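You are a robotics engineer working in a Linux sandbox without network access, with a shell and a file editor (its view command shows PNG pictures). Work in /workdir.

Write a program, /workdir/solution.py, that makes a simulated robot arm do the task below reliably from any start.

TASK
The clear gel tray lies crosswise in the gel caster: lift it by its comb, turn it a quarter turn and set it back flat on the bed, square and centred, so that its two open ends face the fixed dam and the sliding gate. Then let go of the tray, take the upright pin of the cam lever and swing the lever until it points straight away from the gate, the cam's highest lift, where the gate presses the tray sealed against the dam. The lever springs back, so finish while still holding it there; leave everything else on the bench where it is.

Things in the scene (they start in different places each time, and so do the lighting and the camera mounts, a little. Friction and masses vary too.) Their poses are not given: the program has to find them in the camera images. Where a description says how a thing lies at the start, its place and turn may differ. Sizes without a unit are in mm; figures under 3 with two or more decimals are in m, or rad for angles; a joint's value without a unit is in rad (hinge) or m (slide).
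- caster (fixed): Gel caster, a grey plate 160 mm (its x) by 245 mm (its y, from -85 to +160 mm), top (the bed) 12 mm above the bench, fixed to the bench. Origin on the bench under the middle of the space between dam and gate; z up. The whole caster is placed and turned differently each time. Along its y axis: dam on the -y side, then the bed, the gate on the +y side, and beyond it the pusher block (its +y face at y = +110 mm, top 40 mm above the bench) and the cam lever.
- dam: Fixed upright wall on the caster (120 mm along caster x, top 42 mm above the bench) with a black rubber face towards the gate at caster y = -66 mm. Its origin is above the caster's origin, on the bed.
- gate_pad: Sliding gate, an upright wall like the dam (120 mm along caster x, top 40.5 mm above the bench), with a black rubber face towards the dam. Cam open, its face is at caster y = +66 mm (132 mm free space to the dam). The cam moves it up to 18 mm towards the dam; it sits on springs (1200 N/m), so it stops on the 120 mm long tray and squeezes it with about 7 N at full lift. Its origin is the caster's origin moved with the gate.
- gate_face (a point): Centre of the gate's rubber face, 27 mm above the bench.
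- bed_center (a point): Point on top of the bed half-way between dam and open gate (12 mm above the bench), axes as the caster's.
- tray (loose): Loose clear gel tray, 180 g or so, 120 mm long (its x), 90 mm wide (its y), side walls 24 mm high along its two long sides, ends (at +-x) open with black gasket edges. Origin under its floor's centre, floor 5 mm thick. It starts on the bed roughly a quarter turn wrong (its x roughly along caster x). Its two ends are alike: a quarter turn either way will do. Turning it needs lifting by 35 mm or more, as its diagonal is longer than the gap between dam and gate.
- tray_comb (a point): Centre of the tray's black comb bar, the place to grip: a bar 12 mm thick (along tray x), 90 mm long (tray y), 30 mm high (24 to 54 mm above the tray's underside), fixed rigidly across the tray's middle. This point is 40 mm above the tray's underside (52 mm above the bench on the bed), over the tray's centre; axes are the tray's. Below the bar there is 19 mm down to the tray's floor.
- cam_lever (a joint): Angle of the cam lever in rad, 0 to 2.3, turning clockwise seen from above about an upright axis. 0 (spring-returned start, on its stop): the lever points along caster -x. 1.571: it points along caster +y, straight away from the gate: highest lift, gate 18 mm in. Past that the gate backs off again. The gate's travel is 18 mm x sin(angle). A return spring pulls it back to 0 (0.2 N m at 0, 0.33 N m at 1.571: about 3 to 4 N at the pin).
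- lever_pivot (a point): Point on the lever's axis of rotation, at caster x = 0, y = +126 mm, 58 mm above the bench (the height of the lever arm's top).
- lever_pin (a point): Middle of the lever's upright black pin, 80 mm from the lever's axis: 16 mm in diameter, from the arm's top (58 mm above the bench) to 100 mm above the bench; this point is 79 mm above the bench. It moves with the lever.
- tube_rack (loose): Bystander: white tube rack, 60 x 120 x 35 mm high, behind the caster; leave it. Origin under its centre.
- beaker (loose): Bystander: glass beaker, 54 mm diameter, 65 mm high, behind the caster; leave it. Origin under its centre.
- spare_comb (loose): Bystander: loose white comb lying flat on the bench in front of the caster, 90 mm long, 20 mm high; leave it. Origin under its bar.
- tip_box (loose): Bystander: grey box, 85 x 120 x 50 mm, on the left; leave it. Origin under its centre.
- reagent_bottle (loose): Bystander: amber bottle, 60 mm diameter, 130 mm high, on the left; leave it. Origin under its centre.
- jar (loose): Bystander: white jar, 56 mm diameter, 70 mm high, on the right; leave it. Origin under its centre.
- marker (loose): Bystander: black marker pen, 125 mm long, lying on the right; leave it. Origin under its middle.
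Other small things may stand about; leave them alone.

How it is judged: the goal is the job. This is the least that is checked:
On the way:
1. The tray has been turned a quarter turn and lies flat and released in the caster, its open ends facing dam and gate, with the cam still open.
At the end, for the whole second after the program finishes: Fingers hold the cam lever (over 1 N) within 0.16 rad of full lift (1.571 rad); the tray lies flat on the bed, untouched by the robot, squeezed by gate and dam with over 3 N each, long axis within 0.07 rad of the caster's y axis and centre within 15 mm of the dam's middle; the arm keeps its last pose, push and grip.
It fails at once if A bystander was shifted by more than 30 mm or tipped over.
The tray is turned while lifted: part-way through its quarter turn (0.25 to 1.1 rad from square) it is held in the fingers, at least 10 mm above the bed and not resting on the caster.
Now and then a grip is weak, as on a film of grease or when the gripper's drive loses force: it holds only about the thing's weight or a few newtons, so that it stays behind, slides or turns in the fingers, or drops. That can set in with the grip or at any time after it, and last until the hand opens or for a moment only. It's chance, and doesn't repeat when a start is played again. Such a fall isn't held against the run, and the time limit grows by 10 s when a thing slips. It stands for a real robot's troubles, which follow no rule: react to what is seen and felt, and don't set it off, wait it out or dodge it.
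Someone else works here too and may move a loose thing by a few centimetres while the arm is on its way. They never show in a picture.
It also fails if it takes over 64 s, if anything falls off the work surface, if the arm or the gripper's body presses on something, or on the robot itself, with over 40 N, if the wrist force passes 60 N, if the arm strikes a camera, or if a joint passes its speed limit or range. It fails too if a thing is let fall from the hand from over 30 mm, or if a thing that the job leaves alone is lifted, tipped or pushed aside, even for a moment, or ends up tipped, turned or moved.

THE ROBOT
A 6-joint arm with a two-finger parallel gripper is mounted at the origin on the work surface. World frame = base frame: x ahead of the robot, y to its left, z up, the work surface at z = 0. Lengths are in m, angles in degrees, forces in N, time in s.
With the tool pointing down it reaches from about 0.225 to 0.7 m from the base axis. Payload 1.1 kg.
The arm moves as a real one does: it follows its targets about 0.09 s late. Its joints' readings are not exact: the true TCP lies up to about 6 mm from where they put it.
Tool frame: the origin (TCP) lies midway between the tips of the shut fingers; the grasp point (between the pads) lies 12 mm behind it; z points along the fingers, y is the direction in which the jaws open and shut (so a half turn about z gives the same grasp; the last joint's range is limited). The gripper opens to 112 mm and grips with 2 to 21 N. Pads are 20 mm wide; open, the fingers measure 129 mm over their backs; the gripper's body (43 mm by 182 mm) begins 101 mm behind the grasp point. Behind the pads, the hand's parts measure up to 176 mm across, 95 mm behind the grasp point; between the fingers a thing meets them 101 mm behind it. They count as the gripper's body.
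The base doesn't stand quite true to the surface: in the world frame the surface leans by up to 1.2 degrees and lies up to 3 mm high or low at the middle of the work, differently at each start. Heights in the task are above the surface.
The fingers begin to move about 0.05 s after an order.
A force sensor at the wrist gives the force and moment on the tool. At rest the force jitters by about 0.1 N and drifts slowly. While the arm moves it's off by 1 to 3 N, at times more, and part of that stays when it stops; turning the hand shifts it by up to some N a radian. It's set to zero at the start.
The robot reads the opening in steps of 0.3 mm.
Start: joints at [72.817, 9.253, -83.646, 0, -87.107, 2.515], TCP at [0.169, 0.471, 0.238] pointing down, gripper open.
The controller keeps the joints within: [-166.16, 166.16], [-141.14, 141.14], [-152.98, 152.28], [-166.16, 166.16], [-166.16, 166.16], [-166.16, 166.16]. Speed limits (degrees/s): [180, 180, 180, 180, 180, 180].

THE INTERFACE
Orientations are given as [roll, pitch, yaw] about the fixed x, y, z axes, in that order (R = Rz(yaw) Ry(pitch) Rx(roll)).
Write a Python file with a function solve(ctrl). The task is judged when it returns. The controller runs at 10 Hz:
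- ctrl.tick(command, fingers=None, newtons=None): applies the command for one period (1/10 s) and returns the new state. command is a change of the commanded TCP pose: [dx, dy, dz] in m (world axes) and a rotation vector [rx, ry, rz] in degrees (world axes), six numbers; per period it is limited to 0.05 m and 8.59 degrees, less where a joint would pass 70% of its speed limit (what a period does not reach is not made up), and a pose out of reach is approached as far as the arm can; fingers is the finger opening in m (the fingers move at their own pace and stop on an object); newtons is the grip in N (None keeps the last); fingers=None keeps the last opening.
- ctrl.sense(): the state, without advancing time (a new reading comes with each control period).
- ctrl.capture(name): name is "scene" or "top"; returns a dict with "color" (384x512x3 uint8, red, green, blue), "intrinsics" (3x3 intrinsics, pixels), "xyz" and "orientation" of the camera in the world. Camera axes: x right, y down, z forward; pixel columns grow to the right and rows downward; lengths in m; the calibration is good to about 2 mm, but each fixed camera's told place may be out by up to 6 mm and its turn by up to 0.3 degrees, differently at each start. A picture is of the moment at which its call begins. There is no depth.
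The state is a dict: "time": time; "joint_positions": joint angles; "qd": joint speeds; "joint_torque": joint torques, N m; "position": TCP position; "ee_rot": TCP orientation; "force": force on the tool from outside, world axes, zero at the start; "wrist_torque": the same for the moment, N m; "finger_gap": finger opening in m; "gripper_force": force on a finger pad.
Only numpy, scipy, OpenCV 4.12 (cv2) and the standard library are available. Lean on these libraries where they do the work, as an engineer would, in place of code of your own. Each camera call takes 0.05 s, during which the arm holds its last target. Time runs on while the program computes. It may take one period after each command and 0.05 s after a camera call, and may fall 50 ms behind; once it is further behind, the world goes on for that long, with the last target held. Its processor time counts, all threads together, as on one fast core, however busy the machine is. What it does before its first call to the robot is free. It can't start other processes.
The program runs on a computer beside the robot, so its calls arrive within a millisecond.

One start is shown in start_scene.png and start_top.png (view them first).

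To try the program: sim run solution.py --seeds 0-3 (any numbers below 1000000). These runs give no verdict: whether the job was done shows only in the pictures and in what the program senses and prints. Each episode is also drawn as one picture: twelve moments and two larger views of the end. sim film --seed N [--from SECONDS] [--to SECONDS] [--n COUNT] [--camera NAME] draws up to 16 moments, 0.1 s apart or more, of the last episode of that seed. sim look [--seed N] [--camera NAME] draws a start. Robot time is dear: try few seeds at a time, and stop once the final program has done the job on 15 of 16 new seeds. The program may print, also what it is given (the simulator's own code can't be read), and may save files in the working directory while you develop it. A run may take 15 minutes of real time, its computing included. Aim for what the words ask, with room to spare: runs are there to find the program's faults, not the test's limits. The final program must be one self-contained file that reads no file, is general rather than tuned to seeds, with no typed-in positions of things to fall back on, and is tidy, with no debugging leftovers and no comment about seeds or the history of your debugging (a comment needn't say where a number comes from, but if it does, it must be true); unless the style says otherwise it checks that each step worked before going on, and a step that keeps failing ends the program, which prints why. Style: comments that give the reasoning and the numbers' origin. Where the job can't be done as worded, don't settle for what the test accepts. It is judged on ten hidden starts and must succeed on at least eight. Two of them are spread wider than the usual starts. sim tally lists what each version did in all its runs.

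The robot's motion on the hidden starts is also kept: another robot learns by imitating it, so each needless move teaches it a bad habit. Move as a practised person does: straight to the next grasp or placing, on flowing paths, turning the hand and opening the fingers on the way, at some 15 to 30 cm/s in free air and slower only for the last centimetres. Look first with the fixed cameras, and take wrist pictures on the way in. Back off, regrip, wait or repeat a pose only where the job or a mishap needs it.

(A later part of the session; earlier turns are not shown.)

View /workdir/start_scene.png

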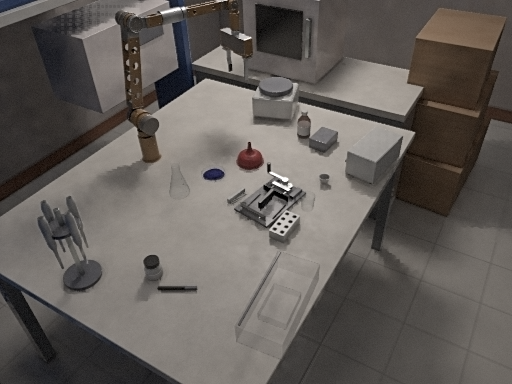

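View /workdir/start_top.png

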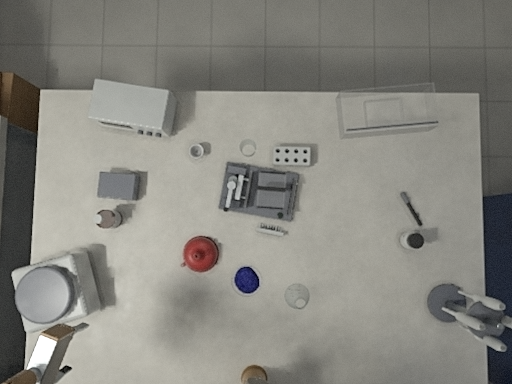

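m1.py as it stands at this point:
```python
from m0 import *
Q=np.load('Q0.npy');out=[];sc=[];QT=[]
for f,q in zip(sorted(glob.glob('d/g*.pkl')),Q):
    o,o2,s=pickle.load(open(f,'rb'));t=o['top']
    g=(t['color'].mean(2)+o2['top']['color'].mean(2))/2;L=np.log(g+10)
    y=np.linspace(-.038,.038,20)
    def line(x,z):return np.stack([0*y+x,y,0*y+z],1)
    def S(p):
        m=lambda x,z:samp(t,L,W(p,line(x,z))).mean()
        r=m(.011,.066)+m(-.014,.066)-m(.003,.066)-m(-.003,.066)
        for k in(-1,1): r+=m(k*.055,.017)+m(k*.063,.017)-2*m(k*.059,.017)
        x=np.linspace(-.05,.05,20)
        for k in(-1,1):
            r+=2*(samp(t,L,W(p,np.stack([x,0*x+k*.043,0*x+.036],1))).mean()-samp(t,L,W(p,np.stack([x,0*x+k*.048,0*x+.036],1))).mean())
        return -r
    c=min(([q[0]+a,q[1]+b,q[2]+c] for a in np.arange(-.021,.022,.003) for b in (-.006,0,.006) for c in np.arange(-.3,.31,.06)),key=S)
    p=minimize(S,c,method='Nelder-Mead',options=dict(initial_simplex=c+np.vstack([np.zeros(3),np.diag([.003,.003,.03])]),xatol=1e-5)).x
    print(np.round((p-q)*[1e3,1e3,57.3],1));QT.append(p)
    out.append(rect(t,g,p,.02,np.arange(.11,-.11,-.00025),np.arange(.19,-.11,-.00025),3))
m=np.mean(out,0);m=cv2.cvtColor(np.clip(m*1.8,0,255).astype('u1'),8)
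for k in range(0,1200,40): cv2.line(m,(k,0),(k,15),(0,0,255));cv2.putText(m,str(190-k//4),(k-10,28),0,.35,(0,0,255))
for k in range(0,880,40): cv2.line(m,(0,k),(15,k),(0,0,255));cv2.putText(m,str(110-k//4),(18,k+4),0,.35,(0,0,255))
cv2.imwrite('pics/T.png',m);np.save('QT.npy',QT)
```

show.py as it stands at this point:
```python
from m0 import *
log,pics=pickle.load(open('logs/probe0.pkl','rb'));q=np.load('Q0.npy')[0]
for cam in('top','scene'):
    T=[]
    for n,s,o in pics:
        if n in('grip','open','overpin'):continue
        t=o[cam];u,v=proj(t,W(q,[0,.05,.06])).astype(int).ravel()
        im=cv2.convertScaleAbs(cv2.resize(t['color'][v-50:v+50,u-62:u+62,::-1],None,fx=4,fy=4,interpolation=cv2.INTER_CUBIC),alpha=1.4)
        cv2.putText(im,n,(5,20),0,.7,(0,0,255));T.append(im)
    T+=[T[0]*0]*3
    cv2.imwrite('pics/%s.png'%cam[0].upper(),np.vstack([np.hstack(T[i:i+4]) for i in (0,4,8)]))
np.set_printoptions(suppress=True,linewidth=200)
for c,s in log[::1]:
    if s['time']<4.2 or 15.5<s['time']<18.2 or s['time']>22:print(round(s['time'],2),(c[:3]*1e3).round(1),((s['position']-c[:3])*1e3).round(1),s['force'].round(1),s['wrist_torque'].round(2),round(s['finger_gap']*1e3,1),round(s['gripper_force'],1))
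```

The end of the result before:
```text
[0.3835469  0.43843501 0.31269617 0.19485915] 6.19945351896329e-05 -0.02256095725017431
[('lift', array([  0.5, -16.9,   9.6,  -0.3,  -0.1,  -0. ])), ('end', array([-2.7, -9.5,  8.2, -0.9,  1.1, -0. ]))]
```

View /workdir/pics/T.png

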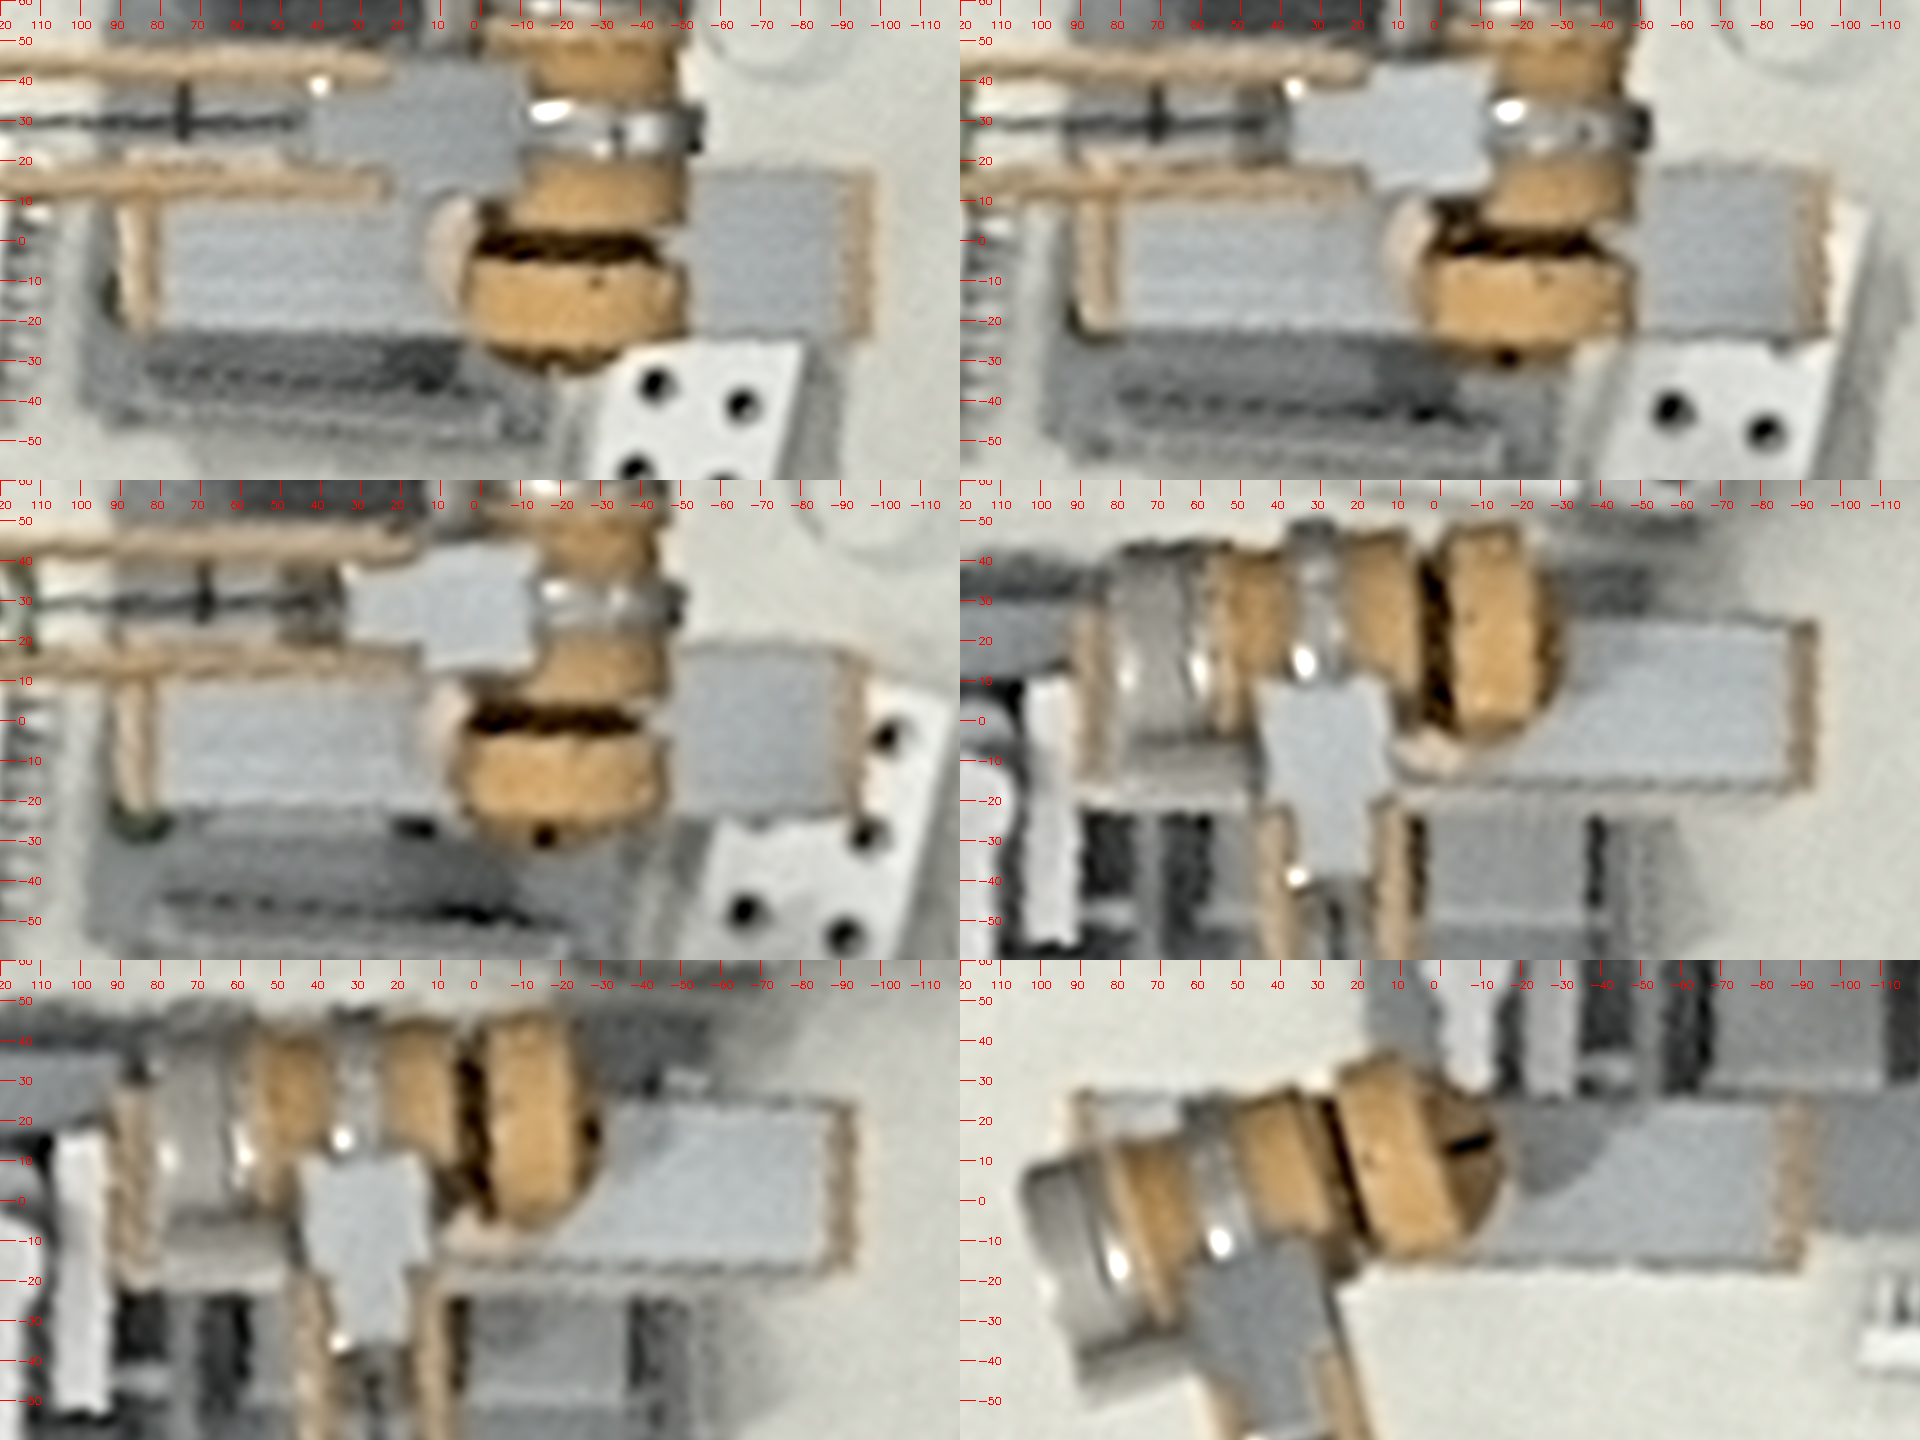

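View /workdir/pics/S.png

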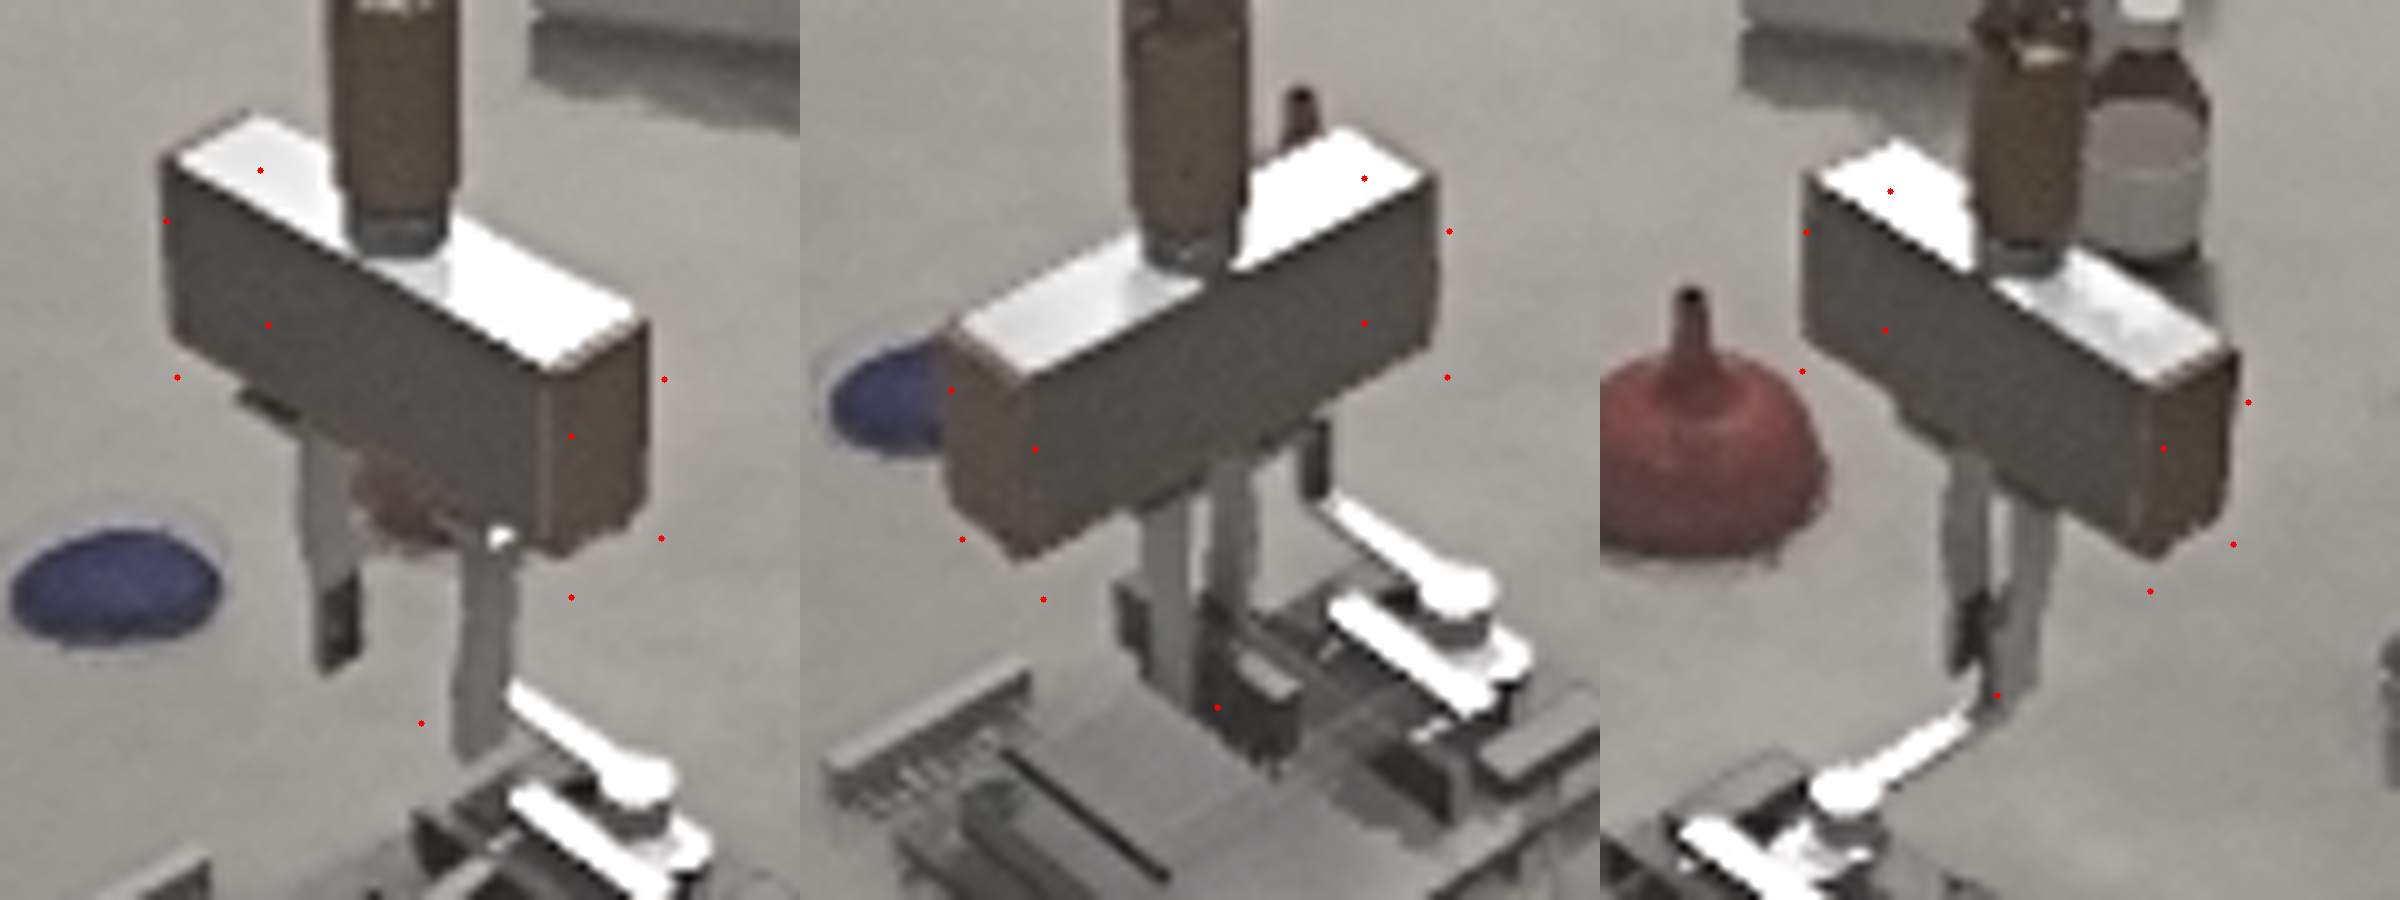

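```bash
cd /workdir; cat > part1.py <<'E'
"""Turn the gel tray a quarter turn in its caster, then swing and hold the cam lever.

The top camera finds the caster and the tray; the scene camera watches the tray
while the arm hides it from above. Camera and arm may together be out by more
than the 6 mm of play the tray has at each end, so the top camera also measures
the hand, and the arm is steered in the frame of that camera's pictures.

Lengths are in m and angles in rad. Sizes are the task's unless a comment says
that they were measured.
"""
from collections import namedtuple

import cv2
import numpy as np
from scipy.optimize import minimize
from scipy.spatial.transform import Rotation

cv2.setNumThreads(1)    # all threads' time counts, so more of them gain nothing

# Caster frame: origin on the bench below the middle of the bed.
BED = 0.012
WALL = 0.030            # the dam's top above the bed; the gate's is 1.5 mm lower
PIVOT_Y = 0.126
LEVER = 0.080
PIN_TOP = 0.100
PIN_WIDTH = 0.016
# Tray frame: origin under the middle of the floor.
TRAY_HALF = np.array([0.060, 0.045])
COMB_TOP = 0.054
COMB_WIDTH = 0.012
COMB_GRIP = 0.028       # the TCP, when the pads (12 mm behind it) are on the comb point

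X, Y, Z = np.eye(3)


class Failure(Exception):
    """A step that cannot be made to work; the message says why."""


class Pose(namedtuple("Pose", "p R")):
    """A position and a scipy Rotation."""

    def __call__(self, points):
        return self.p + np.asarray(points) @ self.R.as_matrix().T

    def local(self, points):
        return (np.asarray(points) - self.p) @ self.R.as_matrix()

    @property
    def yaw(self):
        x, y, _ = self.R.apply(X)
        return np.arctan2(y, x)


def turn(angle, axis=Z):
    return Rotation.from_rotvec(angle * axis)


def wrap(angle, period):
    return (angle + period / 2) % period - period / 2


# ------------------------------------------------------------------ seeing
#
# A pixel is 3 mm on the bench, so things are located by fitting models of their
# edges: averaged over a hundred or more marks, that is good to a part of a pixel.
# A mark is a row of (point, tangent, direction to the lighter side, weight). With
# no lighter side it lies on a thin dark line, which is lighter on both sides.

def edge(a, b, lighter=(0, 0, 0), weight=1.0):
    """Marks about 5 mm apart from a to b, which are given in mm."""
    a, b = np.array(a) / 1000, np.array(b) / 1000
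    length = np.linalg.norm(b - a)
    n = max(2, round(length / 0.005))
    points = a + np.outer((np.arange(n) + 0.5) / n, b - a)
    return np.hstack([points, np.tile([*(b - a) / length, *lighter, weight], (n, 1))])


def outline(x0, x1, y0, y1, z, outwards, weight=1.0):
    """A level rectangle; outwards is +1 if it is darker than its surroundings, else -1."""
    return np.vstack([edge((x0, y0, z), (x1, y0, z), -outwards * Y, weight),
                      edge((x0, y1, z), (x1, y1, z), outwards * Y, weight),
                      edge((x0, y0, z), (x0, y1, z), -outwards * X, weight),
                      edge((x1, y0, z), (x1, y1, z), outwards * X, weight)])


def disc(x, y, z, radius, outwards):
    """A level circle, with outwards as for outline."""
    spokes = turn(np.linspace(0, 2 * np.pi, 12, endpoint=False)[:, None]).apply(X)
    return np.hstack([((x, y, z) + radius * spokes) / 1000, np.cross(Z, spokes),
                      outwards * spokes, np.ones((12, 1))])


# Sizes that the task does not give were measured in averaged top pictures.
CASTER_FROM_ABOVE = np.vstack([
    outline(-80, 80, -85, 160, 12, +1, 0.5),        # plate; its shadow blurs this edge
    outline(-40, 40, 94, 110, 40, -1),              # bright pusher block
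    edge((-68, 119, 58), (-16, 119, 58), Y),        # bright lever arm
    edge((-68, 133, 58), (-16, 133, 58), -Y),
    disc(0, 126, 58, 14, -1),                       # its hub
    disc(-80, 126, 100, 8, +1),                     # its pin
    disc(-68, -43, 15, 9, +1),                      # spirit level
    edge((-58, -67, 38), (58, -67, 38)),            # the dam's rubber
])
CASTER_FROM_SIDE = np.vstack([
    outline(-80, 80, -85, 160, 12, +1, 0.3),
    edge((-80, 126, 62), (-80, 126, 96), weight=4),  # pin, against the light bench
    edge((-60, 66, 40), (60, 66, 40), Z),           # top and end of the gate's rubber
    edge((60, 66, 14), (60, 66, 40), X),
])
# The hand's body in the tool frame. Measured: its back is 198 mm behind the TCP,
# and orange caps make up the last 6 mm of either end.
HAND_CAPS = np.vstack([edge((-20, s * 85, -198), (20, s * 85, -198), s * Y) for s in (-1, 1)])
HAND_CAP_ENDS = np.vstack([edge((t * 21.5, s * 86, -198), (t * 21.5, s * 90, -198), -t * X)
                           for s in (-1, 1) for t in (-1, 1)])
HAND_SIDES = np.vstack([edge((t * 21.5, s * 45, -198), (t * 21.5, s * 85, -198), t * X, 0.3)
                        for s in (-1, 1) for t in (-1, 1)])


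def tray_marks(eye):
    """The tray's edges as a camera sees them from `eye`, given in the tray's frame."""
    marks = [edge((s * 58.5, -40, 4), (s * 58.5, 40, 4), weight=1.5) for s in (-1, 1)]  # gaskets
    marks.append(outline(-6, 6, -45, 45, 54, +1))                   # top of the comb
    if eye[2] > 2 * np.hypot(*eye[:2]):
        # From above, the clear side walls show lighter than the bed.
        marks += [edge((-55, s * 45, 16), (55, s * 45, 16), -s * Y) for s in (-1, 1)]
    else:
        # From the side, the comb's top may glare, but its upright faces stay black.
        s, t = np.sign(eye[:2])
        marks += [edge((s * 6, -45, 54), (s * 6, 45, 54), Z),
                  edge((s * 6, -45, 20), (s * 6, 45, 20), -Z, 0.5),
                  edge((s * 6, -t * 45, 24), (s * 6, -t * 45, 54), -t * Y, 1.5),
                  edge((-s * 6, t * 45, 24), (-s * 6, t * 45, 54), -s * X, 1.5)]
    return np.vstack(marks)


class View:
    """One picture with its calibration. `shift` moves its projections, in pixels."""

    def __init__(self, shot, shift=(0.0, 0.0)):
        self.eye = np.asarray(shot["xyz"], float)
        lens = np.array(shot["intrinsics"], float)
        lens[:2, 2] += shift
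        self.rays = Rotation.from_euler("xyz", shot["orientation"], degrees=True).as_matrix() @ lens.T
        self.colour = shot["color"].astype(np.float32)
        # Logarithms make a contrast the same in bright light and in shade; the
        # added 20 grey levels keep the noise in black parts from counting.
        self.light = np.log(cv2.cvtColor(self.colour, cv2.COLOR_RGB2GRAY) + 20)

    def orange(self):
        return np.log((self.colour[..., 0] + 20) / (self.colour[..., 2] + 20))

    def project(self, points):
        h = (points - self.eye) @ self.rays
        return h[..., :2] / h[..., 2:]

    def score(self, marks, pose, moves=np.zeros((1, 3)), image=None, either_way=False):
        """Mean contrast at the marks of a thing at `pose`, for each of `moves` added to it."""
        image = self.light if image is None else image
        R = pose.R.as_matrix()
        points = pose.p + marks[:, :3] @ R.T
        at = self.project(points)
        along = self.project(points + 0.001 * marks[:, 3:6] @ R.T) - at
        lighter = self.project(points + 0.001 * marks[:, 6:9] @ R.T) - at
        across = along[:, ::-1] * (1, -1) / np.linalg.norm(along, axis=1, keepdims=True)
        across[np.sum(across * lighter, axis=1) < 0] *= -1
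        is_line = ~marks[:, 6:9].any(axis=1)
        # Compare one pixel to either side of an edge, and a little further for a line.
        across = (across * np.where(is_line, 1.6, 0.9)[:, None]).astype(np.float32)

        h = ((points - self.eye) @ self.rays).astype(np.float32)
        dh = (moves @ self.rays).astype(np.float32)
        depth = h[:, 2] + dh[:, 2:]
        u, v = (h[:, 0] + dh[:, :1]) / depth, (h[:, 1] + dh[:, 1:2]) / depth
        ahead, middle, behind = (
            cv2.remap(image, u + k * across[:, 0], v + k * across[:, 1], cv2.INTER_LINEAR,
                      borderMode=cv2.BORDER_REPLICATE) for k in (1, 0, -1))
        contrast = np.where(is_line, np.minimum(ahead, behind) - middle, ahead - behind)
        if either_way:
            contrast = np.abs(contrast)
        # Compressed, so that many faint edges outvote a few glaring ones, and
        # bounded below, so that a hidden edge costs little.
        return np.log1p(np.maximum(contrast, -0.03) / 0.1) @ marks[:, 9] / marks[:, 9].sum()


def grid(half_x, half_y, step):
    xs, ys = (np.arange(-round(h / step), round(h / step) + 1) * step for h in (half_x, half_y))
    return np.stack(np.meshgrid(xs, ys, [0.0]), axis=-1).reshape(-1, 3)


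def best_of(score, poses, moves):
    """The best (score, pose) among all poses with all moves."""
    found = []
    for pose in poses:
        scores = score(pose, moves)
        found.append((scores.max(), Pose(pose.p + moves[scores.argmax()], pose.R)))
    return max(found, key=lambda f: f[0])


def polish(score, pose, slides, spins):
    """Climb to the best (score, pose) by sliding along and spinning about the given axes."""
    slides, spins = np.reshape(slides, (-1, 3)), np.reshape(spins, (-1, 3))
    n = len(slides) + len(spins)

    def moved(x):       # one unit, 2 mm or 0.03 rad, moves the marks by most of a pixel
        return Pose(pose.p + 0.002 * x[:len(slides)] @ slides,
                    Rotation.from_rotvec(0.03 * x[len(slides):] @ spins) * pose.R)

    best = minimize(lambda x: -score(moved(x), np.zeros((1, 3)))[0], np.zeros(n),
                    method="Nelder-Mead",
                    options=dict(initial_simplex=np.vstack([np.zeros(n), np.eye(n)]),
                                 xatol=0.08, fatol=0.01))
    return -best.fun, moved(best.x)


def find_caster(top):
    """(score, pose) of the caster: a dark plate on the light bench, then its edges."""
    cell, half = 0.006, 26
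    # A map of the bench at the bed's height, as far as the arm reaches.
    xs, ys = np.arange(0.1, 1.0, cell), np.arange(-0.7, 0.7, cell)
    bench = np.stack(np.meshgrid(xs, ys, [BED], indexing="ij"), axis=-1)[:, :, 0]
    chart = cv2.remap(cv2.blur(top.light, (2, 2)), top.project(bench).astype(np.float32), None,
                      cv2.INTER_LINEAR, borderMode=cv2.BORDER_REPLICATE)
    patch = grid(half * cell, half * cell, cell)[:, [1, 0, 2]]
    yaws = np.radians(np.arange(-90, 90, 6))
    matches = []
    for yaw in yaws:
        plate = (np.abs(turn(-yaw).apply(patch)[:, :2]) < (0.080, 0.1225)).all(axis=1)
        template = np.float32(~plate).reshape(2 * half + 1, -1)
        matches.append(cv2.matchTemplate(chart, template, cv2.TM_CCOEFF_NORMED))
    matches = np.array(matches)

    # A deep shadow can look like a plate, so the edges choose among the three best
    # places. They also tell the lever's end from the dam's.
    poses = []
    for _ in range(3):
        k, i, j = np.unravel_index(matches.argmax(), matches.shape)
        matches[:, max(i - 10, 0):i + 10, max(j - 10, 0):j + 10] = -1
        for yaw in np.add.outer([0, np.pi], yaws[k] + np.radians([-6, -3, 0, 3, 6])).flat:
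            # The plate's middle is at caster y = 37.5 mm.
            middle = np.array([xs[i + half], ys[j + half], 0])
            poses.append(Pose(middle - turn(yaw).apply(0.0375 * Y), turn(yaw)))

    def score(pose, moves):
        return top.score(CASTER_FROM_ABOVE, pose, moves)

    return polish(score, best_of(score, poses, grid(0.015, 0.015, 0.003))[1], [X, Y], [Z])


def tray_score(views):
    def score(pose, moves):
        return np.mean([view.score(tray_marks(pose.local(view.eye)), pose, moves)
                        for view in views], axis=0)
    return score


def find_flat_tray(views, caster, yaw, spread):
    """(score, pose) of a tray lying anywhere on the bed within `spread` of `yaw`."""
    poses = [Pose(caster(BED * Z), turn(yaw + a)) for a in np.arange(-spread, spread + 0.01, 0.07)]
    # The plate ends 80 mm from the middle; dam and gate leave the tray 21 mm either way.
    moves = caster.R.apply(grid(0.060, 0.024, 0.003))
    score = tray_score(views)
    return polish(score, best_of(score, poses, moves)[1], [X, Y], [Z])


def find_fallen_tray(views, caster):
    """(score, pose) of a tray that may lie at any turn, and lean on the dam or the gate."""
    corners = np.array([[s, t, 0] for s in (-1, 1) for t in (-1, 1)]) * [*TRAY_HALF, 0]
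    score = tray_score(views)
    moves = caster.R.apply(grid(0.048, 0.040, 0.004))
    found = []
    # Either it bridges both walls, or its lowest corner is on the bed. Leaning on a
    # wall's top edge tilts it about caster x, by about the wall's height over its length.
    for tilt, floor in [(0, WALL)] + [(t, 0) for t in (0, -0.22, 0.22, -0.32, 0.32)]:
        poses = []
        for yaw in np.arange(0, np.pi, 0.08):
            R = caster.R * turn(tilt, X) * turn(yaw)
            poses.append(Pose(caster((BED + floor - R.apply(corners)[:, 2].min()) * Z), R))
        pose = best_of(score, poses, moves)[1]
        free = ([X, Y, Z], [X, Y, Z]) if tilt else ([X, Y], [Z])
        value, pose = polish(score, pose, *free)
        # A leaning pose has more freedom to fit, so it must be clearly better.
        found.append((value * (0.95 if tilt else 1.0), pose))
    return max(found, key=lambda f: f[0])


def align_scene(scene, caster, tray):
    """The pixel shift that makes the scene camera agree with the top camera at the bed."""
    marks = tray_marks(tray.local(scene.eye))

    def score(pose, moves):
        moves = moves + pose.p
        return scene.score(marks, tray, moves) + scene.score(CASTER_FROM_SIDE, caster, moves)

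    # Both cameras' errors, and the bench's, add up to less than 30 mm along the bench.
    rough = best_of(score, [Pose(np.zeros(3), turn(0))], grid(0.030, 0.030, 0.002))[1]
    move = polish(score, rough, [X, Y], [])[1].p
    return scene.project(tray.p + move) - scene.project(tray.p)


def find_hand(top, hand):
    """(score, level offset) of the hand in the top picture from where its joints put it."""
    orange = top.orange()

    def score(pose, moves):
        return (top.score(HAND_CAPS, pose, moves, orange)
                + 0.5 * top.score(HAND_CAP_ENDS, pose, moves, orange)
                + 0.5 * top.score(HAND_SIDES, pose, moves, either_way=True))

    # Arm 6 mm, camera place 6 mm and camera turn 5 mm.
    value, seen = polish(score, best_of(score, [hand], grid(0.018, 0.018, 0.0015))[1], [X, Y], [])
    return value, seen.p - hand.p
E
cat > t1.py <<'E'
from part1 import *
import pickle,glob,time
np.set_printoptions(suppress=True,precision=1,linewidth=200)
def rel(c,t):return np.r_[c.local(t.p)*1e3,np.degrees(wrap(t.yaw-c.yaw,np.pi))]
def draw(v,items,c,s=6):
    u,w=v.project(c([0,.035,.04])).astype(int);im=cv2.resize(np.clip(v.colour[w-40:w+40,u-52:u+52,::-1]*1.4,0,255).astype('u1'),None,fx=s,fy=s,interpolation=cv2.INTER_CUBIC)
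    for m,p,col in items:
        for a in (v.project(p(m[:,:3]))-[u-52,w-40]+.5)*s:cv2.circle(im,tuple(np.round(a).astype(int)),1,col,-1)
    return im
if __name__=='__main__':
  T=[];S=[];avg=[]
  for f in sorted(glob.glob('d/g*.pkl')):
    o,o2,s=pickle.load(open(f,'rb'));t0=time.process_time()
    top=View(o['top']);sc,c=find_caster(top);t1=time.process_time();st,t=find_flat_tray([top],c,c.yaw,.42);t2=time.process_time()
    sh=align_scene(View(o['scene']),c,t);t3=time.process_time();v=View(o2['scene'],sh);ss,ts=find_flat_tray([v],c,c.yaw,.42)
    sf,tf=find_fallen_tray([top,v],c);t4=time.process_time()
    print(f,'%.2f %.2f %.2f %.2f'%(sc,st,ss,sf),c.p[:2]*1e3,rel(c,t),sh,rel(c,ts)-rel(c,t),rel(c,tf)-rel(c,t),np.diff([t0,t1,t2,t3,t4])*1e3)
    T.append(draw(top,[(CASTER_FROM_ABOVE,c,(0,0,255)),(tray_marks(t.local(top.eye)),t,(0,255,0))],c,5))
    S.append(draw(v,[(CASTER_FROM_SIDE,c,(0,0,255)),(tray_marks(t.local(v.eye)),t,(0,255,0))],c,5))
    if f.endswith('00.pkl'):c0,t0_,sh0=c,t,sh
  for n,A in(('T',T),('S',S)):cv2.imwrite('pics/%s.png'%n,np.vstack([np.hstack(A[i:i+4]) for i in (0,4,8)]))
  log,pics=pickle.load(open('logs/probe0.pkl','rb'))
  for n,s,o in pics[1:]:
    h=Pose(s['position'],Rotation.from_euler('xyz',s['ee_rot'],degrees=True));top=View(o['top']);v=View(o['scene'],sh0)
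    a,b=find_hand(top,h);y=c0.yaw+(0 if n in('high','above','down','grip','lift') else np.pi/2)
    r=find_flat_tray([v],c0,y,.42);r2=find_flat_tray([top],c0,y,.42)
    print(n,'%.2f'%a,b*1e3,c0.local(h.p+b)*1e3,'scene %.2f'%r[0],rel(c0,r[1]),'top %.2f'%r2[0],rel(c0,r2[1]))
E
OMP_NUM_THREADS=1 python3 t1.py
```

View /workdir/pics/T.png

View /workdir/pics/S.png

```text
d/g00.pkl 1.43 1.48 1.14 1.31 [ 566.4 -138.8] [ 6.5  3.3 12.   4. ] [-1.4 -2.8] [-0.  -0.4  0.  -0.2] [-0.1  0.1  0.   0.1] [  47.7   34.5   17.4 1512.4]
d/g01.pkl 1.43 1.41 1.12 1.25 [671.3 -35.7] [-4.6 -0.3 12.  -2. ] [0.6 2.3] [-0.8 -2.   0.   0.9] [-0.2  0.7  0.   0.2] [  47.    37.4   17.  1150.7]
d/g02.pkl 1.48 1.49 1.39 1.42 [691.5 -85.8] [-11.8  -0.7  12.   -9.6] [-0.9  1.5] [-0.5  0.5  0.   3.1] [-0.   0.4  0.   0.4] [  41.9   37.9   15.7 1013.6]
d/g03.pkl 1.31 1.45 1.32 1.36 [ 585.6 -126.3] [-9.5 -1.5 12.  -7.1] [-0.   1.4] [0.5 4.9 0.  0.9] [0.2 0.8 0.  0.6] [  43.    36.8   16.4 1154.9]
d/g04.pkl 1.48 1.53 1.01 1.26 [600.1 -78.3] [ 2.1  1.7 12.  -9.2] [-1.  -1.2] [0.3 3.6 0.  1.1] [ 0.1  0.7  0.  -0.1] [  48.8   47.5   16.3 1286.6]
d/g05.pkl 1.63 1.35 0.89 1.09 [ 597.9 -206.5] [ 1.1 -2.  12.  -7.4] [-0.3 -1.2] [-0.8  5.2  0.   0.9] [-0.5  0.2  0.   0.4] [  44.5   36.3   16.9 1284. ]
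d/g06.pkl 1.51 1.38 0.99 1.17 [627.9  54.2] [ 7.4 -1.4 12.  -2.9] [1.7 2.7] [-0.5  2.9  0.   0.2] [-0.2  0.1  0.  -0. ] [  53.7   40.6   15.3 1327.9]
d/g07.pkl 1.52 1.11 0.92 1.01 [690.9 -73.7] [-3.5  2.8 12.   5.9] [ 0.7 -1.3] [-0.9  0.4  0.   1.6] [-0.4  0.2  0.   1.3] [  45.8   36.7   14.7 1121.1]
d/g08.pkl 1.37 1.05 1.01 1.02 [671.9 -58.9] [11.7  0.7 12.  -4. ] [ 0.7 -0.4] [-0.4  1.2  0.   0.9] [-0.2  0.3  0.   0.3] [  38.8   31.5   14.1 1102.8]
d/g09.pkl 1.33 1.53 1.23 1.38 [ 657.4 -133.5] [ 4.5  2.6 12.   8. ] [-1.7 -1.5] [-1.5  4.2  0.  -0.1] [-0.2 -0.4  0.  -0. ] [  41.2   32.1   15.6 1151.1]
d/g10.pkl 1.35 1.34 1.11 1.21 [ 626.7 -185.9] [-6.6  5.  12.  -1.7] [2. 0.] [-0.2  2.   0.   0.3] [-0.1  0.4  0.   0.2] [  41.8   36.4   14.3 1276.2]
d/g11.pkl 1.53 1.44 1.19 1.31 [ 511.  -136.7] [-9.9  2.  12.  -8.3] [-0.9  1.7] [-0.7  0.4  0.   0.4] [-0.2 -0.1  0.   0.3] [  40.8   37.3   15.7 1065.1]
high 1.52 [ 2.9 -1.5  0. ] [ 11.6   4.1 171.8] scene 1.16 [ 6.3  3.1 12.   4.4] top 0.49 [-18.1  -3.8  12.    1.3]
above 1.42 [ 2.9 -1.8  0. ] [11.8  1.4 91.8] scene 1.01 [ 6.4  2.6 12.   4.7] top 0.61 [-20.6   0.7  12.    3.6]
down 1.27 [ 1.5 -5.7  0. ] [11.5 -2.7 41.8] scene 0.94 [ 6.4 -0.2 12.   7.2] top 0.54 [23.8  7.2 12.   6.6]
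grip 1.29 [ 1.9 -5.6  0. ] [11.7 -2.5 41.6] scene 1.00 [10.9  0.3 12.   4.3] top 0.51 [-48.3   0.1  12.    2.1]
lift 1.44 [ 2.4 -3.1  0. ] [11.3  0.1 91.7] scene 0.87 [-31.4  37.3  12.    2.2] top 0.54 [-20.9   1.   12.    2.3]
turned 1.27 [ 0.9 -1.4  0. ] [ 2.8 -3.6 92.2] scene 0.47 [-13.6  26.3  12.   62.8] top 0.64 [ 37.  -16.7  12.  -84.3]
hover 1.27 [-1.  -0.9  0. ] [ 0.6 -4.3 76.9] scene 0.75 [-17.5  17.2  12.   86.1] top 0.60 [ 32.3 -16.2  12.  -81.1]
set 1.26 [-1.  -0.8  0. ] [ 0.9 -4.1 42.1] scene 0.65 [ 7.8 -4.  12.  87.4] top 0.59 [12.6 -7.  12.  83.2]
open 1.25 [ 4.3 -2.1  0. ] [ 6.5 -4.  40. ] scene 0.61 [  5.7  -5.7  12.  -87.9] top 0.53 [12.  -6.9 12.  83.5]
overpin 1.13 [ 3.8 -1.2  0. ] [-74.7 123.2 126.8] scene 0.89 [ 7.1 -4.4 12.  87. ] top 1.31 [ 7.7 -4.2 12.  88.7]
atpin 1.05 [ 3.1 -1.2  0. ] [-75.  122.8  75.8] scene 0.90 [ 7.4 -4.4 12.  87. ] top 1.31 [ 7.5 -4.3 12.  88.1]
pin 1.10 [ 3.2 -1.2  0. ] [-74.8 126.1  75.7] scene 0.88 [ 7.1 -4.4 12.  87.3] top 1.34 [ 7.5 -4.1 12.  88.6]
end 1.41 [  1.7 -10.5   0. ] [  0.5 191.6  76.1] scene 0.66 [ 8.6 -8.1 12.  88.4] top 1.40 [ 7.8 -6.4 12.  89.3]
```

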